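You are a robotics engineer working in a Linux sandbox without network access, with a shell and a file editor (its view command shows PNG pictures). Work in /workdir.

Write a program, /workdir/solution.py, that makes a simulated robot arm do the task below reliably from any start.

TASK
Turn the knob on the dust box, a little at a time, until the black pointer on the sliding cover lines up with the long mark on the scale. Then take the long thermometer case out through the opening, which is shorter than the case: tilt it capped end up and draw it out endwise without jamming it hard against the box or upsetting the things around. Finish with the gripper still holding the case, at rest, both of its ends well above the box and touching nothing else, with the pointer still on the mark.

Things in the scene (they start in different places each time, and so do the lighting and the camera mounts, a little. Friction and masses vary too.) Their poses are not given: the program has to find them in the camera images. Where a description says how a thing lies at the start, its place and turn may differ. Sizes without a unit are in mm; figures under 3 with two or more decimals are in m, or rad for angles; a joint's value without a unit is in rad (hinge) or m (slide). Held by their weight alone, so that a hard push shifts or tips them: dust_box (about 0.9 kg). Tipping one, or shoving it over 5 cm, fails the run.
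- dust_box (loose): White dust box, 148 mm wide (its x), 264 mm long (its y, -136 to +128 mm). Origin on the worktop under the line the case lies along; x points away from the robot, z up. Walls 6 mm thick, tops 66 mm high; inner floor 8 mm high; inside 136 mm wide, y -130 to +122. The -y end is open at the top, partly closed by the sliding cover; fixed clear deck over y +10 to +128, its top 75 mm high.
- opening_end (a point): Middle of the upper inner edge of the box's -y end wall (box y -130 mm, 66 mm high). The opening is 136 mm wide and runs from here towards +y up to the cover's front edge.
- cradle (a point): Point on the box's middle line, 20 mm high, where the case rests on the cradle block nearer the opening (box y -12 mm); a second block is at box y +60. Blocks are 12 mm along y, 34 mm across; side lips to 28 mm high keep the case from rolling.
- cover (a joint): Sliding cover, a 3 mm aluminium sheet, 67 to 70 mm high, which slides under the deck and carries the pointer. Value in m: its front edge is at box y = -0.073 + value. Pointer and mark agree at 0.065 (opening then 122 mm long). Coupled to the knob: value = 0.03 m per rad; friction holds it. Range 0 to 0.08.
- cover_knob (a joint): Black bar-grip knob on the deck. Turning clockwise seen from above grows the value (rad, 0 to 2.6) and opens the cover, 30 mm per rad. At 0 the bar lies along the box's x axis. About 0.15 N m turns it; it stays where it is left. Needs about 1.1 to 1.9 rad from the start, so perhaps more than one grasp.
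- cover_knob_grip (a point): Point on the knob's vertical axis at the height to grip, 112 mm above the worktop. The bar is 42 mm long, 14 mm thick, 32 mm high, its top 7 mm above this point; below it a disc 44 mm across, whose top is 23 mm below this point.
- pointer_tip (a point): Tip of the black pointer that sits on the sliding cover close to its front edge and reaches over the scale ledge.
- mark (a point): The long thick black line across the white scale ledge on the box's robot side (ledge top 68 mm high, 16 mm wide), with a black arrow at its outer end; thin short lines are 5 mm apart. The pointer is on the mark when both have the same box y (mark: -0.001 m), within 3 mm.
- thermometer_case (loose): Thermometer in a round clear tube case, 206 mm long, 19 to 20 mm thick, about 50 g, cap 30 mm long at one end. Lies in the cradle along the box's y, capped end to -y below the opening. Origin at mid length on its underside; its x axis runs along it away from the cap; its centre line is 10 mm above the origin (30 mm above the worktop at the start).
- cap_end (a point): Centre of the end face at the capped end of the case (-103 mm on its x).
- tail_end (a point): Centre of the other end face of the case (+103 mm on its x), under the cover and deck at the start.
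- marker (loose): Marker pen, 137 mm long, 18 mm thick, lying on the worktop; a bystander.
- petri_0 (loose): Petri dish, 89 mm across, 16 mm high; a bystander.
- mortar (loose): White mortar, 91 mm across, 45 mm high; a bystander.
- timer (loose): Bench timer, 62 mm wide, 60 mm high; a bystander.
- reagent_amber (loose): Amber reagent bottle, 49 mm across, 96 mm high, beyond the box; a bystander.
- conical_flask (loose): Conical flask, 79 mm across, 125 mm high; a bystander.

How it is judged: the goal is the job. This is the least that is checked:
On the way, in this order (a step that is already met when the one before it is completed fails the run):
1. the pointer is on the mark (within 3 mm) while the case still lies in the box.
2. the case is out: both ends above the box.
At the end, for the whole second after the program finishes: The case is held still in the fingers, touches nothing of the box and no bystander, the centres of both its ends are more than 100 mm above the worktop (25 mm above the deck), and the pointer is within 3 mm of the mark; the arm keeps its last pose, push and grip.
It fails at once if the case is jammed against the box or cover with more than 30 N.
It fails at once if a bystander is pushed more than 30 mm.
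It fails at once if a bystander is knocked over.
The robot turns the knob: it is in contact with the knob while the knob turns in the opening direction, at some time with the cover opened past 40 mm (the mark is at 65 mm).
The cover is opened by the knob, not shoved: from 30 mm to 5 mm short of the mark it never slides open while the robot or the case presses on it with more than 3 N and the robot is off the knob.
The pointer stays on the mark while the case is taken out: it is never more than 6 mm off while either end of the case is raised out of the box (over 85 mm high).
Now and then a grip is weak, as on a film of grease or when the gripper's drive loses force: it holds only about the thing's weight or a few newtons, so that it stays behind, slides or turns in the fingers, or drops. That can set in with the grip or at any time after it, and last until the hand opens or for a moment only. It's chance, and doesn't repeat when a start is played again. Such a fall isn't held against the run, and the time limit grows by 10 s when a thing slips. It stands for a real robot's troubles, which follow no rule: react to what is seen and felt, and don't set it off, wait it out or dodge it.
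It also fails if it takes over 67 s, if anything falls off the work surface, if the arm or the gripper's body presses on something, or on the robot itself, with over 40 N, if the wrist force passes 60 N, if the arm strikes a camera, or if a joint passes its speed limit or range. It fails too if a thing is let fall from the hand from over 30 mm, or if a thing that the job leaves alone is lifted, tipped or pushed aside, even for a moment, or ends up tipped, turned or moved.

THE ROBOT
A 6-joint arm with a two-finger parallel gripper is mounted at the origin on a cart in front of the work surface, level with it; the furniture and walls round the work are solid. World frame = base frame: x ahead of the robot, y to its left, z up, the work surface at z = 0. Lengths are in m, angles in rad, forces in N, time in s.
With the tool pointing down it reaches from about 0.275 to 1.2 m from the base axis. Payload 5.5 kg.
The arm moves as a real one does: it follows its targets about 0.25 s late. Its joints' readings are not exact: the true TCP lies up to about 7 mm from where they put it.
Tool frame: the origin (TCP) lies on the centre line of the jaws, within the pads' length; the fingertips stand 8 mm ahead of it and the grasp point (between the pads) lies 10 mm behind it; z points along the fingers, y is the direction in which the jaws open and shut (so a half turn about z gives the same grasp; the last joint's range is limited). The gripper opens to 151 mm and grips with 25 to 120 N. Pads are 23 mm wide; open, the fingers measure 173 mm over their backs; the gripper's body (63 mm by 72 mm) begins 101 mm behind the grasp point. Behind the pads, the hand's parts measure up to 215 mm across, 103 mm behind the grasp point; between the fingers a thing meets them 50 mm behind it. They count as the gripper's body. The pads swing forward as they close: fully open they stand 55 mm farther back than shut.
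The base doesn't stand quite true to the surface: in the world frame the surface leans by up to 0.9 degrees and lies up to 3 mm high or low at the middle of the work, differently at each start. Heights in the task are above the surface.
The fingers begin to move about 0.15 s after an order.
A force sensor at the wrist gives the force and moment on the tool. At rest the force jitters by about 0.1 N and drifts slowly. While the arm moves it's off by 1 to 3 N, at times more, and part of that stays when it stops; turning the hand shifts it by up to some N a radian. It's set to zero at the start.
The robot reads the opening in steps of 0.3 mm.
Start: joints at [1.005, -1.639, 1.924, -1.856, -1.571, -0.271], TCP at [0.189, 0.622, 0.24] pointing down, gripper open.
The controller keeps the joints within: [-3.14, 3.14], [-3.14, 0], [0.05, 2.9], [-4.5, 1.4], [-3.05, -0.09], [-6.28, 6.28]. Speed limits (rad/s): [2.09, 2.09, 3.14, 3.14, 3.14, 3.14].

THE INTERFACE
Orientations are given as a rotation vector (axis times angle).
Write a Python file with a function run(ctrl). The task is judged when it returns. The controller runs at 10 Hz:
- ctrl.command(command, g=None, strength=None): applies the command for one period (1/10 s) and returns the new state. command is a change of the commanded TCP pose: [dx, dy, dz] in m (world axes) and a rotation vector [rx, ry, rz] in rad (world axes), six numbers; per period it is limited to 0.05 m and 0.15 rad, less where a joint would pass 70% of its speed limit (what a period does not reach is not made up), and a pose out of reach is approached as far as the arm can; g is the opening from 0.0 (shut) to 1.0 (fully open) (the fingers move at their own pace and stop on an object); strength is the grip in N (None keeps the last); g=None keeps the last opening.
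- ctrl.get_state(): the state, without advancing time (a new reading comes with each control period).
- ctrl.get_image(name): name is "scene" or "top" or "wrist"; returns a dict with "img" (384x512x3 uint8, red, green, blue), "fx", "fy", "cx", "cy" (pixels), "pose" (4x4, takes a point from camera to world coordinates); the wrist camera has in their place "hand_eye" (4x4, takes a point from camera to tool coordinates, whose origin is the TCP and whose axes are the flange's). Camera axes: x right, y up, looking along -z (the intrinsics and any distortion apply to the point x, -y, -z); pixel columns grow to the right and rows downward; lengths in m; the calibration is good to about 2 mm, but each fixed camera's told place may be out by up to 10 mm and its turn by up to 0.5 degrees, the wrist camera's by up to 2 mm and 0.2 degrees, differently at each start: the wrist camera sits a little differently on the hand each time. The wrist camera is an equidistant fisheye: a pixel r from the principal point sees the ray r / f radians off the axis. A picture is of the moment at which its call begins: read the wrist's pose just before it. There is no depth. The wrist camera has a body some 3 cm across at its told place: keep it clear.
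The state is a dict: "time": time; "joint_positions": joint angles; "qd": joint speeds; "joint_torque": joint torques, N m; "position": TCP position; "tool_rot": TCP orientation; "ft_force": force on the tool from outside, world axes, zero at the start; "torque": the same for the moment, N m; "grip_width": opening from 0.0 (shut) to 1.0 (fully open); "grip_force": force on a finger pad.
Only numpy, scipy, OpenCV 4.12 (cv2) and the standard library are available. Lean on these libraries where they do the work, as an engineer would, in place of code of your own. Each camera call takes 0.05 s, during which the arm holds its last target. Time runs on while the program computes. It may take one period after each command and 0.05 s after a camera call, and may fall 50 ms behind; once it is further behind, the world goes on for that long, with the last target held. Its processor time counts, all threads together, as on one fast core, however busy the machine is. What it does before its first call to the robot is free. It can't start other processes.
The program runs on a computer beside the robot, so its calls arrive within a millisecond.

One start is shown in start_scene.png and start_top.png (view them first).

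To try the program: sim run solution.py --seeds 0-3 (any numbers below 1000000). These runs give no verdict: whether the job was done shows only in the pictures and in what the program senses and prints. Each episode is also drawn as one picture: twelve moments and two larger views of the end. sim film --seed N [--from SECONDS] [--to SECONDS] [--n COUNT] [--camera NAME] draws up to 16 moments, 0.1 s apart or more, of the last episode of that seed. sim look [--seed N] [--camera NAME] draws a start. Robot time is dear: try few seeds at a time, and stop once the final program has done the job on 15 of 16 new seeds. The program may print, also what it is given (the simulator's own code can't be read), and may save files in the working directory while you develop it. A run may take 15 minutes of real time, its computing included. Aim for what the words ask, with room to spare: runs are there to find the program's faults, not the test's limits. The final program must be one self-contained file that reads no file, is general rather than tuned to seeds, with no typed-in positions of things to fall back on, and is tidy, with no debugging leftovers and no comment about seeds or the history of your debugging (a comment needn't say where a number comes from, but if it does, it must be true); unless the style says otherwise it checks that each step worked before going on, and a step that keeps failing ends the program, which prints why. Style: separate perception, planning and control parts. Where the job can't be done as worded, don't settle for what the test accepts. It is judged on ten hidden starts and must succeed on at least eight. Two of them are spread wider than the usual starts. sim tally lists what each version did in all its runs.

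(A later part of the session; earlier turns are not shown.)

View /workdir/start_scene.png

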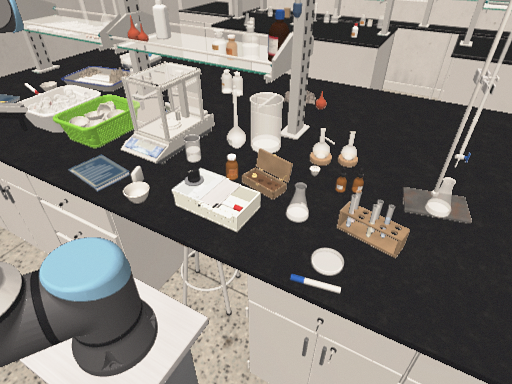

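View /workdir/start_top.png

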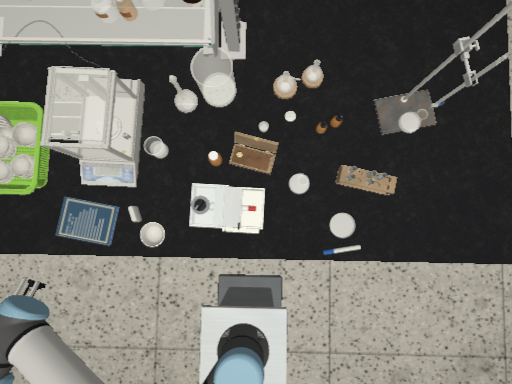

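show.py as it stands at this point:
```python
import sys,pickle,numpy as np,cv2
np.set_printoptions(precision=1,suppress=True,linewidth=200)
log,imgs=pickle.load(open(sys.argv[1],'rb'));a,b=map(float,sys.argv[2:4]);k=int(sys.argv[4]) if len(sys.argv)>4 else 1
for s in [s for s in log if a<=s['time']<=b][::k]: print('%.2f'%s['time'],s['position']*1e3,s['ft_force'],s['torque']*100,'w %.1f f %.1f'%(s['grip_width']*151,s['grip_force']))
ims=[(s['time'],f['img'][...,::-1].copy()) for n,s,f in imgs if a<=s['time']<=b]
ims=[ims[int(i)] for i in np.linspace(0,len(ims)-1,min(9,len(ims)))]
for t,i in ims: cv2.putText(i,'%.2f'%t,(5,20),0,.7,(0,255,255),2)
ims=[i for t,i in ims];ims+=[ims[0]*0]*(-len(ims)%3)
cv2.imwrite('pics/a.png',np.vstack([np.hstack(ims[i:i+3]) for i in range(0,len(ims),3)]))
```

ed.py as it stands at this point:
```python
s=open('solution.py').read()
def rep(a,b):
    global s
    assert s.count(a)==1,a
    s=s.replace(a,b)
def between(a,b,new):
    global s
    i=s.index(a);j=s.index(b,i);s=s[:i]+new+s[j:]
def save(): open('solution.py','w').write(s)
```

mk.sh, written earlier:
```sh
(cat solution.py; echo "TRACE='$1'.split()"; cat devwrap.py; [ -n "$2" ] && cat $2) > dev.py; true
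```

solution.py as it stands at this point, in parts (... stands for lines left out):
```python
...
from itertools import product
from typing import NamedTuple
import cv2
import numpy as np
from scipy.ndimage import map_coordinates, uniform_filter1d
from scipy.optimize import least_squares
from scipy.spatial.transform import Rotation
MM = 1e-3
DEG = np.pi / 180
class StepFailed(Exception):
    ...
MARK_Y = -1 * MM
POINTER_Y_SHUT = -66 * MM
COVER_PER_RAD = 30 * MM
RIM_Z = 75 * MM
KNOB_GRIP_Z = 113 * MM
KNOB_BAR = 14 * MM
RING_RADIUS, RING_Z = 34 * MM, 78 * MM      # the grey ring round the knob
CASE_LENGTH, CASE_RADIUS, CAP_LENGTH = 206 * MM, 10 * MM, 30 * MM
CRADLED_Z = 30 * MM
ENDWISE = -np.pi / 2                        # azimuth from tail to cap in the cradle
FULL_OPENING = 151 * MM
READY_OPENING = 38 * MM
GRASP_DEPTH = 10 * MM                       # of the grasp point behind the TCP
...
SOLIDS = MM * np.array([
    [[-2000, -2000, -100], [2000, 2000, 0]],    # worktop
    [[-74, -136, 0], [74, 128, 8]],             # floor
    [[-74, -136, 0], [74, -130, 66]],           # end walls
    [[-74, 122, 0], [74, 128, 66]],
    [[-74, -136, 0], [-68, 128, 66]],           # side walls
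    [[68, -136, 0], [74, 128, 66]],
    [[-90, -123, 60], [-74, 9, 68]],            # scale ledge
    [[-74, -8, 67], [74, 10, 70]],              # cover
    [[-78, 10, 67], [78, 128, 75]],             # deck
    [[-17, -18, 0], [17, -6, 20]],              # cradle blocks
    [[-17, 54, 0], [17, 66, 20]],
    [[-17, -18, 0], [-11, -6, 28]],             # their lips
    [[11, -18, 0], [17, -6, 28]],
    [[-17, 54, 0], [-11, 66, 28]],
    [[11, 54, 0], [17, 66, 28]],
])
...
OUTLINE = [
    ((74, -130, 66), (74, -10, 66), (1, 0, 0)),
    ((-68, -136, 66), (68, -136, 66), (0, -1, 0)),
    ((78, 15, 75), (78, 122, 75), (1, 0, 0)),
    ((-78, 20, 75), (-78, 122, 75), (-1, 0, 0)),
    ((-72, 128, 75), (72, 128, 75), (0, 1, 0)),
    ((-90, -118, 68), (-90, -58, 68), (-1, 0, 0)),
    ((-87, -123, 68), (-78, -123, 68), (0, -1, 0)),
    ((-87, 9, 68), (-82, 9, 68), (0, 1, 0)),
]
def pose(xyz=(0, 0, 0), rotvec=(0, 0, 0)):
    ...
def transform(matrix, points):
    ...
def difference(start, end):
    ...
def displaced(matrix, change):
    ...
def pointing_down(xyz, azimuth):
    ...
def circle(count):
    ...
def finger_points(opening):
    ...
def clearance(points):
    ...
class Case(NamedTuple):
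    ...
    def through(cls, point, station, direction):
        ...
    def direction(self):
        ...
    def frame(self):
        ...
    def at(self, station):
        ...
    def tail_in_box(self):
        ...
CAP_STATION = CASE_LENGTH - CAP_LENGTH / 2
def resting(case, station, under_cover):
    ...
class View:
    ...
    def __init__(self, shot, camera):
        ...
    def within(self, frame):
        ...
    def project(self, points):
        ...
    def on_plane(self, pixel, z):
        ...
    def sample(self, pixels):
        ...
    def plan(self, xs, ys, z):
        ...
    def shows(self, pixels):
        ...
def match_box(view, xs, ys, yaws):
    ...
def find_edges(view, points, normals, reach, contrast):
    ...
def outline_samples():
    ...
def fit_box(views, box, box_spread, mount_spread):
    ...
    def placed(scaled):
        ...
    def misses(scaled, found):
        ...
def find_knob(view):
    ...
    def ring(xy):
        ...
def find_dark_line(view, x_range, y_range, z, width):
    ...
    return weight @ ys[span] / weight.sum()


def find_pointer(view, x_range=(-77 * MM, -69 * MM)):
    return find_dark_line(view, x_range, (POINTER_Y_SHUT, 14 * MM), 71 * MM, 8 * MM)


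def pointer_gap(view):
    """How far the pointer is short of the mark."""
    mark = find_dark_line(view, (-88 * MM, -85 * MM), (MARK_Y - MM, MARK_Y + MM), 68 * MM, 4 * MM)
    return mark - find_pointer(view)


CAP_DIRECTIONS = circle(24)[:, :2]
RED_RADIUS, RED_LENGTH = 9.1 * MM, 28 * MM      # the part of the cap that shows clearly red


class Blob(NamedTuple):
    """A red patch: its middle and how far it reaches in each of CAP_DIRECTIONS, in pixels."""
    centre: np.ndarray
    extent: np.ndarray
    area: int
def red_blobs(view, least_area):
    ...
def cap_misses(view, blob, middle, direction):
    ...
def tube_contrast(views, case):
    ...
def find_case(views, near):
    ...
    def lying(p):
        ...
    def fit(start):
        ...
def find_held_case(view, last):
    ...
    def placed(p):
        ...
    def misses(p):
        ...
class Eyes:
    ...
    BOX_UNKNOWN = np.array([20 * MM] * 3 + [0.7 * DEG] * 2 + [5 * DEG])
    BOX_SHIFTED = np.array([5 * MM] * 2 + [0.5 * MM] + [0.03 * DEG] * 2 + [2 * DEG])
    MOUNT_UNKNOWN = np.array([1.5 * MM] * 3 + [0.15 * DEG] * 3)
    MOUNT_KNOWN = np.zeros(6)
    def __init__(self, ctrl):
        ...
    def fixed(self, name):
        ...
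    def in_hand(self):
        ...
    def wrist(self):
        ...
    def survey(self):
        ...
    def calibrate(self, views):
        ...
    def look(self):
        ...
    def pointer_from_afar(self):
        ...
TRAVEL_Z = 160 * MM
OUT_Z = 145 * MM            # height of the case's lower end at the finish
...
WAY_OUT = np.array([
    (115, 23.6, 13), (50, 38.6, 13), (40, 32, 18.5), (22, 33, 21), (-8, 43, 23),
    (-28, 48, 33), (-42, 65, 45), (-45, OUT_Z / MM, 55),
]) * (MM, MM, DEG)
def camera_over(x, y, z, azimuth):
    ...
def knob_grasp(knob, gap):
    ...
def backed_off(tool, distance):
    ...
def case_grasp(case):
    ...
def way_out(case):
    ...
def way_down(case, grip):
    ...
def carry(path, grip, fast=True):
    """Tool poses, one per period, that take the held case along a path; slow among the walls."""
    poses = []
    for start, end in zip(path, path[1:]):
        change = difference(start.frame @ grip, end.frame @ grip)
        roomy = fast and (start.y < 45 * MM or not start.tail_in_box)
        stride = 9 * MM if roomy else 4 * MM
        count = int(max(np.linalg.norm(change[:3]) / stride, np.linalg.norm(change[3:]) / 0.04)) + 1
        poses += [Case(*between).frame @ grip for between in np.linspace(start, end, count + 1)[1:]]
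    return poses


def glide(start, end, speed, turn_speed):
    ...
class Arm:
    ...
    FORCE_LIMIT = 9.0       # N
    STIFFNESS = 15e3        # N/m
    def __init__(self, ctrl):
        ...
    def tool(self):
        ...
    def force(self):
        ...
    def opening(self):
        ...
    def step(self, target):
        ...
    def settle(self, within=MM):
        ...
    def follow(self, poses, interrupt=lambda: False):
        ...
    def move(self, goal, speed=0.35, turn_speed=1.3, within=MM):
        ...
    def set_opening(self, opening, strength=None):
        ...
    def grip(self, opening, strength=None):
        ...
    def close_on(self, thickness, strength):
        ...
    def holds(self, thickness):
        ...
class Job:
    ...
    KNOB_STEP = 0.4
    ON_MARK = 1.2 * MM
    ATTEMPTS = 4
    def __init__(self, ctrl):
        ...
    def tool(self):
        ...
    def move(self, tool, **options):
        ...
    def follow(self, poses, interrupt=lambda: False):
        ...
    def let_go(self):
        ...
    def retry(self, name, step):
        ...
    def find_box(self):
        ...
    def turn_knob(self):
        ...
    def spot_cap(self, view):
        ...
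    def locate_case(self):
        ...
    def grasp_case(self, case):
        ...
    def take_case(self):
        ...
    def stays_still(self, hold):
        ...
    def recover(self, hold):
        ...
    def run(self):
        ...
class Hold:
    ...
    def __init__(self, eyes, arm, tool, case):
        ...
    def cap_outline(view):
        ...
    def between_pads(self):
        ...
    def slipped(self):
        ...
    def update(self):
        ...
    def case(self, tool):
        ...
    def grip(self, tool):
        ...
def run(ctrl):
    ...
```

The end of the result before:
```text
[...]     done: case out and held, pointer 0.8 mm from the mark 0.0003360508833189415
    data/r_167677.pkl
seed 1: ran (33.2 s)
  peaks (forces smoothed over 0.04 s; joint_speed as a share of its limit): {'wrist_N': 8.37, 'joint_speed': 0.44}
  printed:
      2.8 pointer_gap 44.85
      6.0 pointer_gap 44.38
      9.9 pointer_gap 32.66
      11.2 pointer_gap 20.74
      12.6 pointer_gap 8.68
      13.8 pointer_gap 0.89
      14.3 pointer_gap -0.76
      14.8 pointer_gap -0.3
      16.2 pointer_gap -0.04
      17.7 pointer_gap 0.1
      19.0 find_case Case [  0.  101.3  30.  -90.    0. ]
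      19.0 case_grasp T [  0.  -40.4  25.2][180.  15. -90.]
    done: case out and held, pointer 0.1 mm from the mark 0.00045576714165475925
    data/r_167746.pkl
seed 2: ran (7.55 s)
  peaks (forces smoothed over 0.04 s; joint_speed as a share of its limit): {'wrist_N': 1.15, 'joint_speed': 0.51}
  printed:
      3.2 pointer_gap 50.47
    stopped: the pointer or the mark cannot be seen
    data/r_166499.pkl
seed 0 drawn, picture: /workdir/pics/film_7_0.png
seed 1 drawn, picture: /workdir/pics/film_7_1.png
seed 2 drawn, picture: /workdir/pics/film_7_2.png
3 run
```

```bash
cd /workdir; python3 show.py data/r_166499.pkl 0 8 100; cp pics/a.png pics/b.png; python3 show.py data/r_167677.pkl 20.5 33 2
```

View /workdir/pics/a.png

View /workdir/pics/b.png

View /workdir/pics/film_7_0.png

```text
0.15 [188.9 622.  240. ] [-0.1 -0.   0. ] [ 0.4 -0.1  0.3] w 150.9 f 0.0
20.50 [513.8 -89.1  36.3] [-0.2 -1.2 -0.6] [-87.6  24.4  -0.5] w 38.0 f 0.0
20.70 [514.  -88.3  33.3] [ 0.2 -0.8 -0.7] [-86.3  24.2  -0.6] w 38.0 f 0.0
20.90 [514.1 -88.1  32.4] [-0.2 -0.9 -0.3] [-86.4  26.2  -1.4] w 38.0 f 0.0
21.10 [514.1 -88.   32.3] [-0.2 -0.7 -0.1] [-86.3  25.1  -0.7] w 31.6 f 0.0
21.30 [514.3 -88.1  32.4] [-1.3 -0.3  4.9] [-13.2  50.2  14. ] w 15.4 f 50.4
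21.50 [514.3 -88.1  32.4] [-1.4 -0.4  4.9] [-13.2  52.5  15.7] w 15.4 f 50.4
21.70 [514.3 -88.1  32.5] [-1.  -0.5  4. ] [-23.9  36.4   9.3] w 15.4 f 50.4
21.95 [514.2 -88.   32.7] [ 0.1 -0.7  0.8] [-74.1   8.3  -4.6] w 15.4 f 50.2
22.25 [514.1 -88.   37.1] [-1.  -1.1 -0.9] [-84.6  25.4  -0.1] w 15.4 f 50.3
22.55 [514.2 -87.8  43.8] [-0.5 -1.2 -1.5] [-66.3  19.7  -0.3] w 15.4 f 50.3
22.85 [514.4 -87.1  50.8] [ 0.1 -0.4 -1.2] [-47.4  14.1  -0.5] w 15.1 f 50.3
23.15 [514.7 -86.1  57.7] [-0.2 -0.1 -0.8] [-19.8   4.6  -0.8] w 15.1 f 50.3
23.45 [513.4 -90.6  61.4] [-0.7 -0.5 -0.6] [-18.4   5.7  -0.3] w 15.1 f 50.3
23.75 [511.3 -97.7  63.4] [-0.7 -0.6 -0.7] [-19.6   5.8  -0.3] w 15.1 f 50.3
24.05 [ 509.1 -105.1   65.2] [-0.5 -0.2 -1.5] [-19.    4.3  -0.3] w 15.1 f 50.3
24.35 [ 506.8 -112.5   66.9] [-0.1 -1.1 -0.2] [-19.7   3.8  -0.2] w 15.1 f 50.3
24.65 [ 504.6 -120.    68.6] [-0.9 -0.3 -0.5] [-17.9   6.1   0.2] w 15.1 f 50.3
24.95 [ 502.3 -127.4   70.4] [-0.4 -0.6 -1. ] [-19.2   5.7  -0.5] w 15.1 f 50.3
25.25 [ 500.1 -134.9   72.2] [ 0.1 -1.7 -0.7] [-20.2   4.8  -1.3] w 15.1 f 50.3
25.55 [ 498.  -141.6   74.6] [-0.3 -1.5 -1. ] [-19.6   5.7  -0.1] w 15.1 f 50.3
25.85 [ 496.4 -146.4   78.8] [-0.1 -0.8 -0.6] [10.4 -4.1 -0.1] w 15.1 f 50.3
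26.15 [ 493.1 -157.8   84.9] [ 0.3 -1.3 -1.2] [22.8 -7.6 -0.8] w 15.1 f 50.3
26.45 [ 489.  -171.6   92.1] [-0.2 -1.3 -0.8] [ 29.4 -10.4  -1.6] w 15.1 f 50.3
26.75 [ 485.  -185.    99.5] [-0.5 -2.3 -1.1] [24.8 -9.9 -2. ] w 15.1 f 50.3
27.05 [ 482.6 -192.3  109.3] [-0.5 -1.5 -0.8] [ 50.  -15.9  -1.2] w 15.1 f 50.3
27.35 [ 481.3 -196.2  120.1] [-0.4 -0.5 -1.3] [ 71.9 -22.6  -1. ] w 15.1 f 50.3
27.65 [ 480.7 -198.2  131.9] [-0.8 -1.1 -0.5] [ 93.7 -28.7  -1.2] w 15.1 f 50.3
27.95 [ 480.8 -197.8  145.5] [-0.7 -1.6 -0.4] [113.9 -35.5  -1.3] w 15.1 f 50.3
28.25 [ 481.2 -196.4  159.2] [-0.9 -1.3 -1.3] [137.7 -42.6  -1.2] w 15.1 f 50.3
28.55 [ 481.8 -194.4  173.8] [-0.7 -1.4 -1.3] [156.7 -48.5  -2. ] w 15.1 f 50.3
28.85 [ 482.6 -192.   191.2] [-0.7 -1.4 -0.9] [167.8 -50.6  -1.5] w 15.1 f 50.3
29.15 [ 483.4 -189.4  208.9] [ 0.3 -1.6 -0.5] [174.1 -53.3  -1.1] w 15.1 f 50.3
29.45 [ 484.2 -186.7  226.6] [-0.3 -0.9 -0.3] [184.  -57.1  -1.1] w 15.1 f 50.3
29.75 [ 485.  -184.   244.1] [-0.5  0.3 -0.1] [192.1 -58.7  -1.1] w 15.1 f 50.3
30.05 [ 485.9 -181.2  261.3] [ 0.2 -0.9 -0.4] [197.4 -61.1  -0.4] w 15.1 f 50.3
30.25 [ 486.1 -180.3  266.5] [-0.3 -0.4 -0.6] [202.3 -61.6  -1.7] w 15.1 f 50.3
30.45 [ 486.2 -180.   267.9] [-0.  -0.8 -0.6] [203.  -62.5  -0.8] w 15.1 f 50.3
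30.70 [ 486.2 -180.   268.2] [-0.  -0.7 -0.5] [203.4 -62.6  -0.5] w 15.1 f 50.3
```

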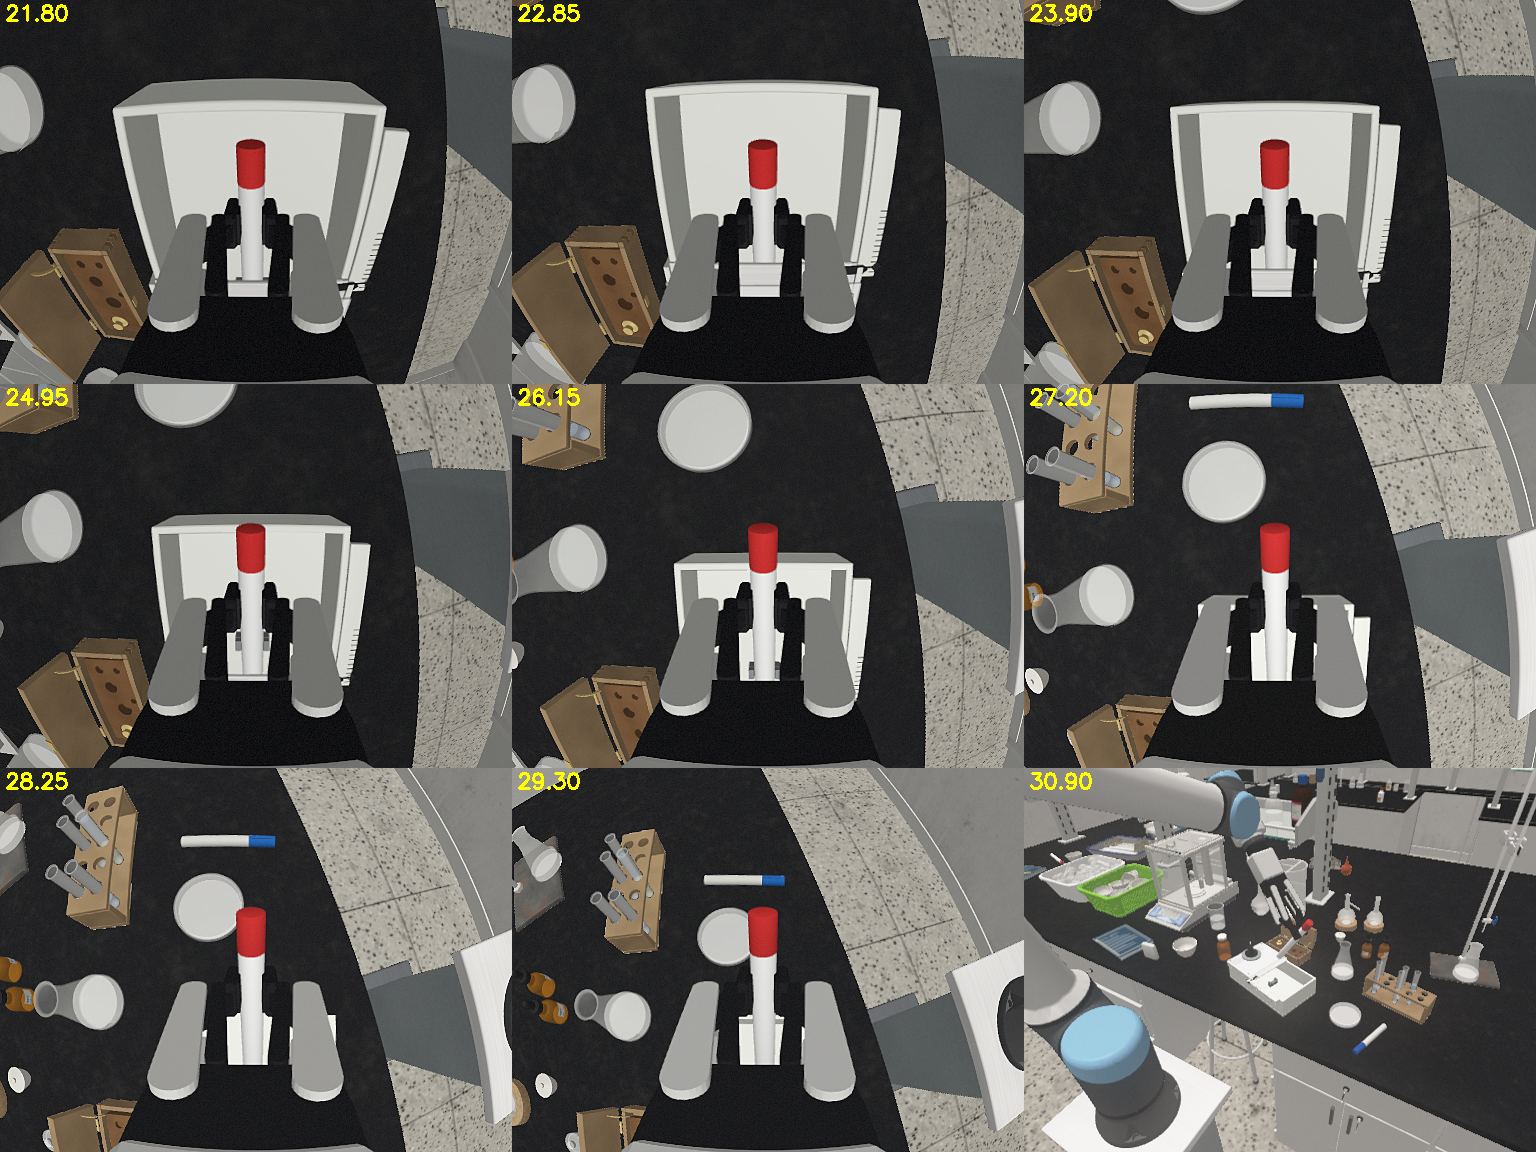

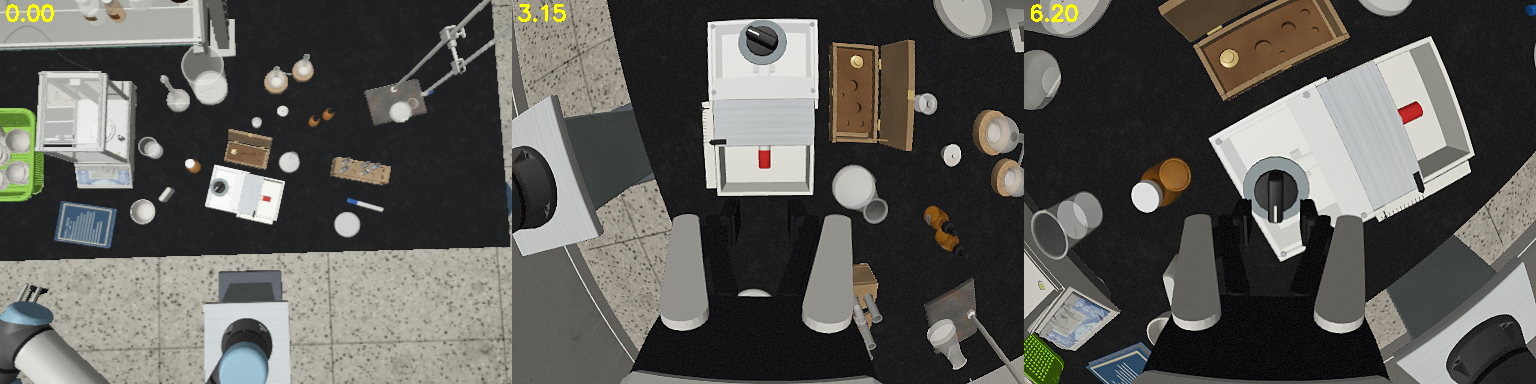

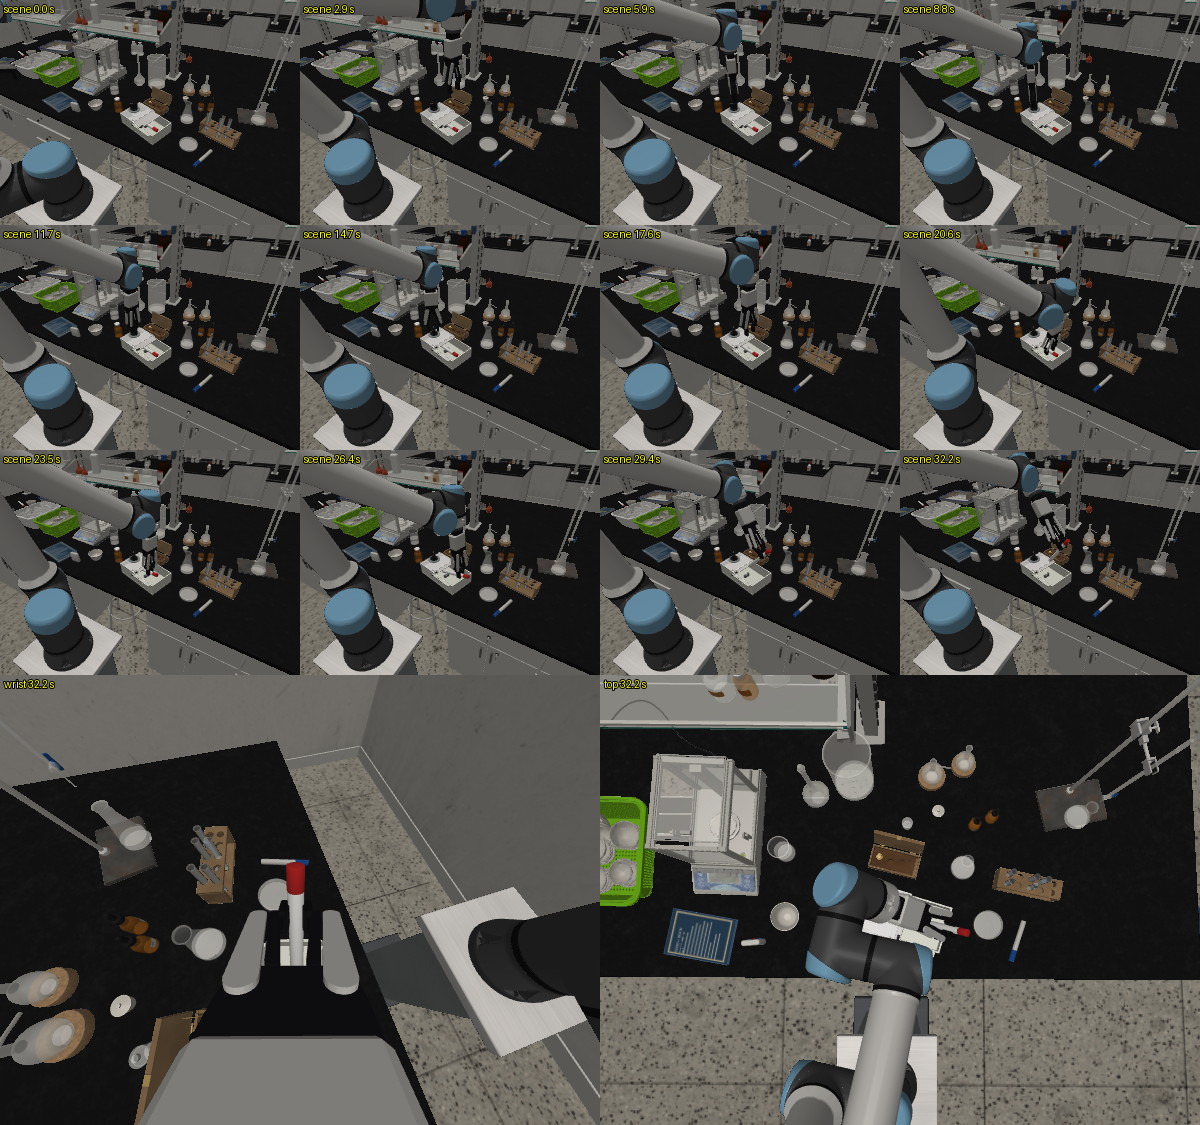

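```bash
cd /workdir; python3 - <<'E'
from ed import *
between('def pointer_gap','CAP_DIRECTIONS =','''def pointer_gap(view):
    """How far the pointer is short of the mark. From afar the mark's place on the box will do."""
    pointer = find_pointer(view)
    if MARK_Y - pointer > 15 * MM:
        return MARK_Y - pointer
    mark = find_dark_line(view, (-88 * MM, -85 * MM), (MARK_Y - MM, MARK_Y + MM), 68 * MM, 4 * MM)
    return mark - pointer


''')
rep("stride = 9 * MM if roomy else 4 * MM","stride, turn = (12 * MM, 0.06) if roomy else (4.5 * MM, 0.04)")
rep("np.linalg.norm(change[3:]) / 0.04)","np.linalg.norm(change[3:]) / turn)")
save()
E
bash mk.sh "find_case case_grasp find_held_case"; sim run dev.py --seeds 2-7
```

```text
seed 2: ran (31.9 s, 0.05 s of it while the program computed)
  peaks (forces smoothed over 0.04 s; joint_speed as a share of its limit): {'wrist_N': 9.38, 'joint_speed': 0.51}
  printed:
      19.0 find_case Case [  0.  105.6  30.  -90.    0. ]
      19.1 case_grasp T [  0.  -40.1  25.2][180.  15. -90.]
    done: case out and held, pointer 0.1 mm from the mark 2.1712121643521765e-05
    data/r_169796.pkl
seed 3: ran (30.45 s, 0.05 s of it while the program computed)
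  peaks (forces smoothed over 0.04 s; joint_speed as a share of its limit): {'wrist_N': 8.08, 'joint_speed': 0.5}
  printed:
      17.7 find_case Case [  0.  101.5  30.  -90.    0. ]
      17.7 case_grasp T [  0.  -40.2  25.2][180.  15. -90.]
    done: case out and held, pointer 0.2 mm from the mark 0.00030200141472272674
    data/r_169524.pkl
seed 4: ran (51.9 s, 0.1 s of it while the program computed)
  peaks (forces smoothed over 0.04 s; joint_speed as a share of its limit): {'wrist_N': 32.38, 'joint_speed': 0.47}
  printed:
      17.9 find_case Case [  0.  100.8  30.  -90.    0. ]
      18.0 case_grasp T [  0.  -40.9  25.2][180.  15. -90.]
      22.5 find_held_case [ 46.37   0.26 -17.41] | [ 990.38    0.   -138.4 ]
    the case slipped or touched; its tail is 53 mm high
      22.6 find_held_case [ 46.1    0.28 -16.49] | [ 993.66    0.   -112.47]
    taking the case: the case was laid down to be gripped afresh
      28.6 find_case Case [  0.  100.3  30.  -90.    0. ]
      28.6 case_grasp T [  0.  -37.4  25.2][180.  15. -90.]
      35.2 find_held_case [ 51.51   0.63 -23.74] | [ 965.11    0.   -261.83]
    the case slipped or touched; its tail is 40 mm high
      35.2 find_held_case [ 51.49   0.62 -23.61] | [ 965.64    0.   -259.89]
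    taking the case: the case was laid down to be gripped afresh
      41.7 find_case Case [  0.5  65.1  29.7 -90.2  13.5]
      41.7 case_grasp T [  0.1 -35.   48.8][180.     0.   -90.21]
    done: case out and held, pointer 0.2 mm from the mark -5.3850219598671964e-05
    data/r_170307.pkl
seed 5: ran (32.65 s)
  peaks (forces smoothed over 0.04 s; joint_speed as a share of its limit): {'wrist_N': 9.81, 'joint_speed': 0.49}
  printed:
      19.9 find_case Case [  0.  100.8  30.  -90.    0. ]
      19.9 case_grasp T [  0.  -40.9  25.2][180.  15. -90.]
    done: case out and held, pointer 0.3 mm from the mark 0.00034486538653478657
    data/r_169663.pkl
seed 6: ran (31.0 s, 0.05 s of it while the program computed)
  peaks (forces smoothed over 0.04 s; joint_speed as a share of its limit): {'wrist_N': 8.6, 'joint_speed': 0.5}
  printed:
      18.1 find_case Case [  0.  104.4  30.  -90.    0. ]
      18.1 case_grasp T [  0.  -41.3  25.2][180.  15. -90.]
    done: case out and held, pointer 0.1 mm from the mark 0.0005677083448205108
    data/r_170776.pkl
seed 7: ran (31.25 s)
  peaks (forces smoothed over 0.04 s; joint_speed as a share of its limit): {'wrist_N': 10.45, 'joint_speed': 0.5}
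  printed:
      18.2 find_case Case [  0.  107.8  30.  -90.    0. ]
      18.2 case_grasp T [  0.  -37.9  25.2][180.  15. -90.]
    done: case out and held, pointer 0.1 mm from the mark 0.000640558850303688
    data/r_170881.pkl
seed 2 drawn, picture: /workdir/pics/film_13_2.png
seed 3 drawn, picture: /workdir/pics/film_13_3.png
seed 4 drawn, picture: /workdir/pics/film_13_4.png
seed 5 drawn, picture: /workdir/pics/film_13_5.png
seed 6 drawn, picture: /workdir/pics/film_13_6.png
seed 7 drawn, picture: /workdir/pics/film_13_7.png
6 run
```

```bash
cd /workdir; python3 show.py data/r_170307.pkl 20.8 26; cp pics/a.png pics/b.png; echo; python3 show.py data/r_170307.pkl 31.5 42 | head -70
```

View /workdir/pics/b.png

View /workdir/pics/a.png

```text
20.80 [509.6 100.8  31.5] [0.5 0.1 0.4] [-79.1  16.4  -0.7] w 38.0 f 0.0
20.90 [509.6 101.   31. ] [0.5 0.2 0.4] [-78.5  15.2  -1. ] w 38.0 f 0.0
21.00 [509.7 101.1  30.7] [0.4 0.4 0.3] [-78.3  16.2  -0.1] w 38.0 f 0.0
21.10 [509.7 101.1  30.5] [0.2 0.6 0.5] [-78.4  17.5   0.3] w 38.0 f 0.0
21.20 [509.7 101.1  30.5] [0.2 0.5 0.3] [-78.7  17.4   0.2] w 31.6 f 0.0
21.30 [509.7 101.1  30.5] [-0.7 -0.3  4.6] [-54.5  38.3   7.8] w 16.5 f 38.1
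21.40 [509.9 101.1  30.6] [-0.8  0.6  4.2] [-23.1  42.   12.5] w 15.6 f 50.5
21.50 [509.9 101.1  30.6] [-0.7  0.7  4.3] [-23.2  43.3  12.6] w 15.6 f 50.5
21.60 [509.9 101.1  30.6] [-0.9  0.6  4.4] [-22.2  44.1  12.5] w 15.6 f 50.5
21.70 [509.9 101.1  30.6] [-0.8  0.6  4.3] [-24.1  42.   11.2] w 15.6 f 50.5
21.80 [509.9 101.2  30.6] [-0.3  0.9  3.8] [-26.3  29.8   8.3] w 15.6 f 50.5
21.90 [509.9 101.2  30.7] [0.3 1.  2.9] [-30.4   9.6   1.9] w 15.6 f 50.6
22.05 [509.8 101.1  30.9] [0.7 0.8 1.3] [-65.2   2.3  -3.5] w 15.6 f 50.5
22.20 [509.6 101.1  32.7] [ 1.   0.5 -0.8] [-84.1  17.    0.2] w 15.6 f 50.3
22.35 [509.7 101.1  35.9] [ 1.5  1.3 -0.6] [-64.1  10.7  -1.8] w 15.6 f 50.3
22.45 [509.9 101.2  36.6] [ 0.9  1.5 -0.3] [-61.9  11.9  -0.7] w 15.6 f 50.3
22.65 [509.5 101.1  34.7] [ 0.5 -0.  -0.6] [-80.8  15.9  -0.9] w 15.6 f 50.3
22.75 [509.5 100.8  33.8] [-0.   1.   2.7] [0.4 5.6 3.4] w 15.6 f 50.4
22.85 [509.6 100.4  32.4] [0.5 0.6 4.9] [ 51.7 -22.7  -2.9] w 15.6 f 50.7
22.95 [509.6  99.9  30.5] [-1.2  0.2 12.8] [73.8 72.2 16.1] w 15.6 f 52.0
23.05 [510.2  99.5  29.6] [-1.7 -0.1 20.1] [78.9 70.2 17.3] w 15.6 f 53.2
23.15 [510.5  99.3  29. ] [-2.8 -0.9 21.2] [ 61.5 110.2  23.7] w 15.6 f 53.8
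23.25 [510.6  99.1  28.6] [-3.  -0.8 21.9] [ 62.8 110.4  22.7] w 15.6 f 54.1
23.35 [510.6  99.   28.5] [-2.8 -0.6 22. ] [ 68.4 106.4  21.4] w 15.6 f 54.2
23.45 [510.7  99.   28.4] [-3.6 -0.8 23. ] [ 79.9 130.6  26.2] w 15.6 f 54.3
23.55 [510.7  99.   28.4] [-2.4 -0.7 21. ] [64.5 89.3 18.9] w 15.6 f 54.2
23.65 [510.7  98.9  28.3] [-2.7 -0.8 21.3] [67.4 97.1 20.2] w 15.6 f 54.2
23.75 [510.7  98.9  28.3] [-2.7 -0.7 21.5] [68.4 99.8 20.7] w 15.6 f 54.3
23.85 [510.7  99.   28.3] [-2.7 -0.7 21.6] [ 71.7 100.6  21. ] w 15.6 f 54.3
23.95 [510.7  99.   28.3] [-2.8 -0.4 21.6] [79.9 98.4 19.7] w 15.6 f 54.3
24.05 [510.2  99.   27.9] [1.2 0.8 0.3] [-34.3  11.7  -0.2] w 21.8 f 0.0
24.15 [509.2  99.2  27.1] [0.5 0.2 0.2] [-34.7   6.1  -0.7] w 37.2 f 0.0
24.25 [509.2  99.2  27.1] [0.6 0.1 0.3] [-33.9   4.6  -0.6] w 38.0 f 0.0
24.35 [509.2  99.2  27.1] [0.5 0.2 0.3] [-34.3   3.5  -0.3] w 38.0 f 0.0
24.45 [509.2  99.2  27. ] [0.5 0.3 0.3] [-33.9   4.    0.4] w 38.0 f 0.0
24.55 [509.1  99.2  27.2] [ 0.6  0.2 -0. ] [-33.9   3.9  -0.3] w 38.0 f 0.0
24.65 [509.   99.   28.5] [ 0.9  0.9 -0.5] [-33.7   3.9  -0.5] w 38.0 f 0.0
24.75 [508.8  98.5  33.1] [ 1.7  0.8 -1.3] [-33.2   4.3  -1.1] w 38.0 f 0.0
24.85 [508.6  97.6  42. ] [1.  0.  0.3] [-34.6   4.2   0.3] w 38.0 f 0.0
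24.95 [508.5  96.2  54.9] [ 0.5 -0.4 -1. ] [-34.7   3.9  -0.8] w 38.0 f 0.0
25.05 [508.3  94.4  71.1] [ 1.2 -0.7 -2.3] [-34.    3.6  -1.5] w 38.0 f 0.0
25.15 [508.   92.5  89.2] [1.1 0.7 0.3] [-33.6   2.1  -1.6] w 38.0 f 0.0
25.25 [507.6  90.5 107.9] [ 0.8  1.8 -0.3] [-33.2   4.2  -0.6] w 38.0 f 0.0
25.35 [507.   88.7 125.6] [ 1.7  0.4 -0.2] [-33.9   1.9  -1.2] w 38.0 f 0.0
25.45 [506.5  87.2 140.6] [ 0.4  1.2 -0.4] [-34.6   2.4  -1.5] w 38.0 f 0.0
25.55 [505.9  86.1 151.4] [ 0.7 -0.6  0.2] [-32.2   3.4  -0.3] w 38.0 f 0.0
25.65 [505.5  85.5 157.8] [ 0.9  0.2 -0.4] [-32.9   2.1  -1.1] w 38.0 f 0.0
25.75 [505.2  85.6 161.1] [ 0.2 -0.3  0.1] [-44.6   5.   -1.4] w 38.0 f 0.0
25.85 [505.9  88.4 162.7] [ 0.6 -2.  -0.2] [-56.6   8.1  -0.6] w 38.0 f 0.0
25.95 [508.2  97.2 163.3] [ 0.7 -2.4  0.4] [-56.1   9.9  -0. ] w 38.0 f 0.0

31.50 [510.5 104.5  30.9] [0.6 0.3 0.2] [-79.6  16.1  -0.1] w 38.0 f 0.0
31.60 [510.5 104.6  30.6] [0.6 0.2 0.1] [-80.4  15.3  -0.2] w 38.0 f 0.0
31.70 [510.5 104.6  30.5] [0.5 0.1 0.2] [-80.2  16.   -0.9] w 38.0 f 0.0
31.80 [510.5 104.6  30.5] [ 0.5  0.1 -0.3] [-79.7  16.3   0.3] w 31.6 f 0.0
31.90 [510.6 104.6  30.4] [ 0.1 -0.8  4.6] [-50.3  25.1   4.7] w 16.5 f 38.2
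32.00 [510.8 104.6  30.6] [-0.5  0.1  4.7] [-22.1  41.7  11.2] w 15.6 f 50.4
32.10 [510.8 104.6  30.6] [-0.5  0.2  4.7] [-22.5  43.1  12.4] w 15.6 f 50.4
32.20 [510.8 104.6  30.6] [-0.5  0.2  4.8] [-21.9  44.3  12.8] w 15.6 f 50.4
32.30 [510.8 104.6  30.6] [-0.3  0.1  4.5] [-22.9  41.9  11.2] w 15.6 f 50.4
32.40 [510.8 104.6  30.7] [0.1 0.4 3.8] [-26.2  26.5   6.1] w 15.6 f 50.4
32.50 [510.7 104.6  30.7] [0.5 0.5 2.7] [-31.2   4.2  -0.3] w 15.6 f 50.4
32.65 [510.6 104.6  30.9] [ 0.4 -0.1  1. ] [-67.7   3.6  -3.5] w 15.6 f 50.2
32.80 [510.5 104.6  32.7] [ 0.5  0.4 -0.1] [-84.7  17.9  -0.3] w 15.6 f 50.1
32.95 [510.5 104.6  35.9] [-0.2 -0.7 -1. ] [-77.5  14.3  -1.1] w 15.6 f 50.1
33.10 [510.6 104.8  39.6] [ 0.  -0.  -0.2] [-65.8  12.5   0.1] w 15.6 f 50.1
33.25 [510.7 105.1  43.5] [ 1.3 -0.2 -0.4] [-55.    7.4  -1. ] w 15.6 f 50.1
33.40 [510.8 105.4  47.5] [ 0.9  0.3 -1.6] [-43.6   4.5  -0.9] w 15.6 f 50.1
33.55 [511.  106.   51.5] [ 0.4  0.8 -0.9] [-33.1   2.   -1. ] w 15.6 f 50.1
33.70 [511.2 106.5  55.4] [1.3 0.5 0.6] [-12.3  -2.1  -0.8] w 15.6 f 50.1
33.85 [510.9 105.   58. ] [ 1.5  1.5 -0.7] [-9.6 -2.7 -1.3] w 15.6 f 50.1
34.00 [510.1 101.8  59.7] [ 0.8  0.5 -0.7] [-8.8 -2.9 -1.7] w 15.6 f 50.1
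34.15 [509.1  98.   60.9] [ 0.7  0.5 -1.1] [-9.6 -1.9 -1. ] w 15.6 f 50.1
34.30 [508.1  94.1  61.9] [ 0.7  0.3 -0.5] [-9.8 -2.  -0.8] w 15.6 f 50.1
34.45 [507.1  90.   63. ] [ 0.5  0.4 -1.6] [-10.5  -1.5  -0.6] w 15.6 f 50.1
34.60 [506.1  86.   64. ] [ 1.2  0.7 -0.3] [-10.9  -2.3  -0.7] w 15.6 f 50.1
34.75 [505.   81.9  64.9] [ 0.7  0.7 -1. ] [-11.   -3.1  -1.4] w 15.6 f 50.1
34.90 [504.   77.9  66. ] [ 0.4  0.  -0.8] [-11.5  -2.8  -1.2] w 15.6 f 50.1
35.05 [503.   74.1  66.9] [ 0.8  0.2 -0.5] [-19.3  -1.6  -0.8] w 15.6 f 50.1
35.15 [502.9  73.4  67. ] [ 0.6  0.4 -0.4] [-16.5  -0.2  -1. ] w 15.6 f 50.1
35.35 [503.3  75.1  66.5] [ 0.9  1.  -1. ] [-0.6 -6.  -1.8] w 15.6 f 50.1
35.45 [503.1  75.   65.7] [ 0.6  0.9 -0. ] [-7.9 -3.2 -1.2] w 15.6 f 50.1
35.55 [502.9  74.3  64.3] [0.4 2.8 4.1] [43.5  2.  -2.6] w 15.6 f 50.8
35.65 [503.1  73.7  62.7] [1.3 5.4 9.6] [125.1 -13.2  -4.1] w 15.6 f 51.8
35.75 [503.8  73.2  61.5] [-1.4  8.5 27.7] [336.3 104.5   7. ] w 15.6 f 55.0
35.85 [504.5  72.9  61.2] [-1.7  8.7 31.8] [403.1  74.4  21. ] w 15.6 f 56.3
35.95 [504.5  73.   61.4] [ 4.5  5.5 16.1] [ 207.5 -138.1   -7.9] w 15.6 f 54.1
36.05 [504.   73.   61.8] [3.  1.7 6.5] [  0.8 -72.2  -3.2] w 15.6 f 52.8
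36.15 [503.4  73.4  62.1] [1.5 0.8 2.1] [-37.5 -11.8  -2.1] w 15.6 f 52.0
36.25 [503.2  73.6  62.3] [1.4 0.9 0.1] [-34.4  -0.8  -1.7] w 15.6 f 51.7
36.35 [503.1  73.7  62.4] [ 1.   0.8 -0.4] [-34.2   2.4  -1.7] w 15.6 f 51.6
36.45 [503.1  73.7  62.6] [ 0.9  0.7 -0.7] [-34.7   2.6  -0.9] w 15.6 f 51.6
36.55 [503.1  73.7  62.6] [ 1.   0.6 -0.1] [-31.9   2.8  -2. ] w 21.8 f 0.0
36.65 [503.1  73.7  62.7] [1.1 0.5 0.1] [-32.3   2.5  -1.2] w 37.2 f 0.0
36.75 [503.1  73.7  62.7] [ 0.9  0.5 -0.1] [-32.5   2.2  -0.8] w 38.0 f 0.0
36.85 [503.1  73.7  62.7] [ 1.   0.5 -0.3] [-31.9   3.2  -1.2] w 38.0 f 0.0
36.95 [503.1  73.7  62.7] [ 1.   0.5 -0.1] [-32.2   2.4  -0.4] w 38.0 f 0.0
37.05 [503.1  73.7  62.9] [ 1.1  0.6 -0.7] [-32.6   2.4  -1.3] w 38.0 f 0.0
37.15 [503.   73.5  64.4] [ 1.2  0.7 -1.4] [-32.3   2.7  -1. ] w 38.0 f 0.0
37.25 [502.8  73.   69.6] [-0.   0.5 -0.9] [-33.    3.6  -0.8] w 38.0 f 0.0
37.35 [502.8  72.1  79.2] [ 0.3  0.7 -1.1] [-32.    2.9  -1. ] w 38.0 f 0.0
37.45 [502.8  70.6  92.8] [ 0.3  1.7 -0.1] [-32.3   3.3  -0.9] w 38.0 f 0.0
37.55 [502.8  69.  109. ] [ 0.8  0.5 -0.1] [-31.4   3.1  -0.9] w 38.0 f 0.0
37.65 [502.7  67.3 125.6] [2.  0.9 0.3] [-32.2   2.3  -0.6] w 38.0 f 0.0
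37.75 [502.4  65.8 140.7] [2.2 0.5 1.8] [-32.9   3.   -0.9] w 38.0 f 0.0
37.85 [502.1  64.7 152. ] [0.3 0.  1.8] [-33.4   2.5  -0.8] w 38.0 f 0.0
37.95 [501.8  64.1 158.8] [0.6 0.4 0.7] [-32.1   3.3  -0.5] w 38.0 f 0.0
38.05 [501.5  64.1 162.3] [ 0.7 -0.1  0.2] [-42.3   5.7  -1.8] w 38.0 f 0.0
38.15 [502.1  66.6 164. ] [-0.  -1.1  0.5] [-53.8   9.3  -0.9] w 38.0 f 0.0
38.25 [504.2  74.8 164.7] [ 0.2 -1.   0.2] [-56.   10.1  -0.4] w 38.0 f 0.0
38.35 [508.3  89.6 165.1] [ 1.2 -0.7 -0.5] [-46.8   5.8  -0.9] w 38.0 f 0.0
38.45 [513.8 109.9 165.2] [0.4 1.1 0.3] [-30.4   2.   -0.7] w 38.0 f 0.0
38.55 [519.9 132.8 165.3] [0.3 2.2 0. ] [-10.5  -4.   -1.8] w 38.0 f 0.0
38.65 [525.5 154.8 165.2] [ 0.5 -0.  -1.9] [  9.2 -10.3  -1.1] w 38.0 f 0.0
38.75 [529.6 172.  165. ] [-0.   2.7 -0.8] [ 22.2 -10.4  -1.4] w 38.0 f 0.0
38.85 [531.9 182.7 164.8] [-0.1  0.8 -0.1] [16.8 -8.1 -0.8] w 38.0 f 0.0
38.95 [533.2 188.4 164.7] [ 0.6  0.6 -0.4] [ 9.6 -7.7 -1. ] w 38.0 f 0.0
39.05 [533.7 191.3 164.6] [0.7 0.4 0.6] [ 5.8 -6.6 -1.1] w 38.0 f 0.0
39.15 [534.  192.6 164.6] [1.1 0.6 0.3] [ 4.6 -5.2 -1.5] w 38.0 f 0.0
39.25 [534.1 193.3 164.6] [0.8 0.7 0.2] [ 3.1 -5.5 -1.5] w 38.0 f 0.0
39.45 [534.1 193.3 164.7] [ 0.7  1.1 -0.3] [13.4 -8.6 -0.7] w 38.0 f 0.0
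```

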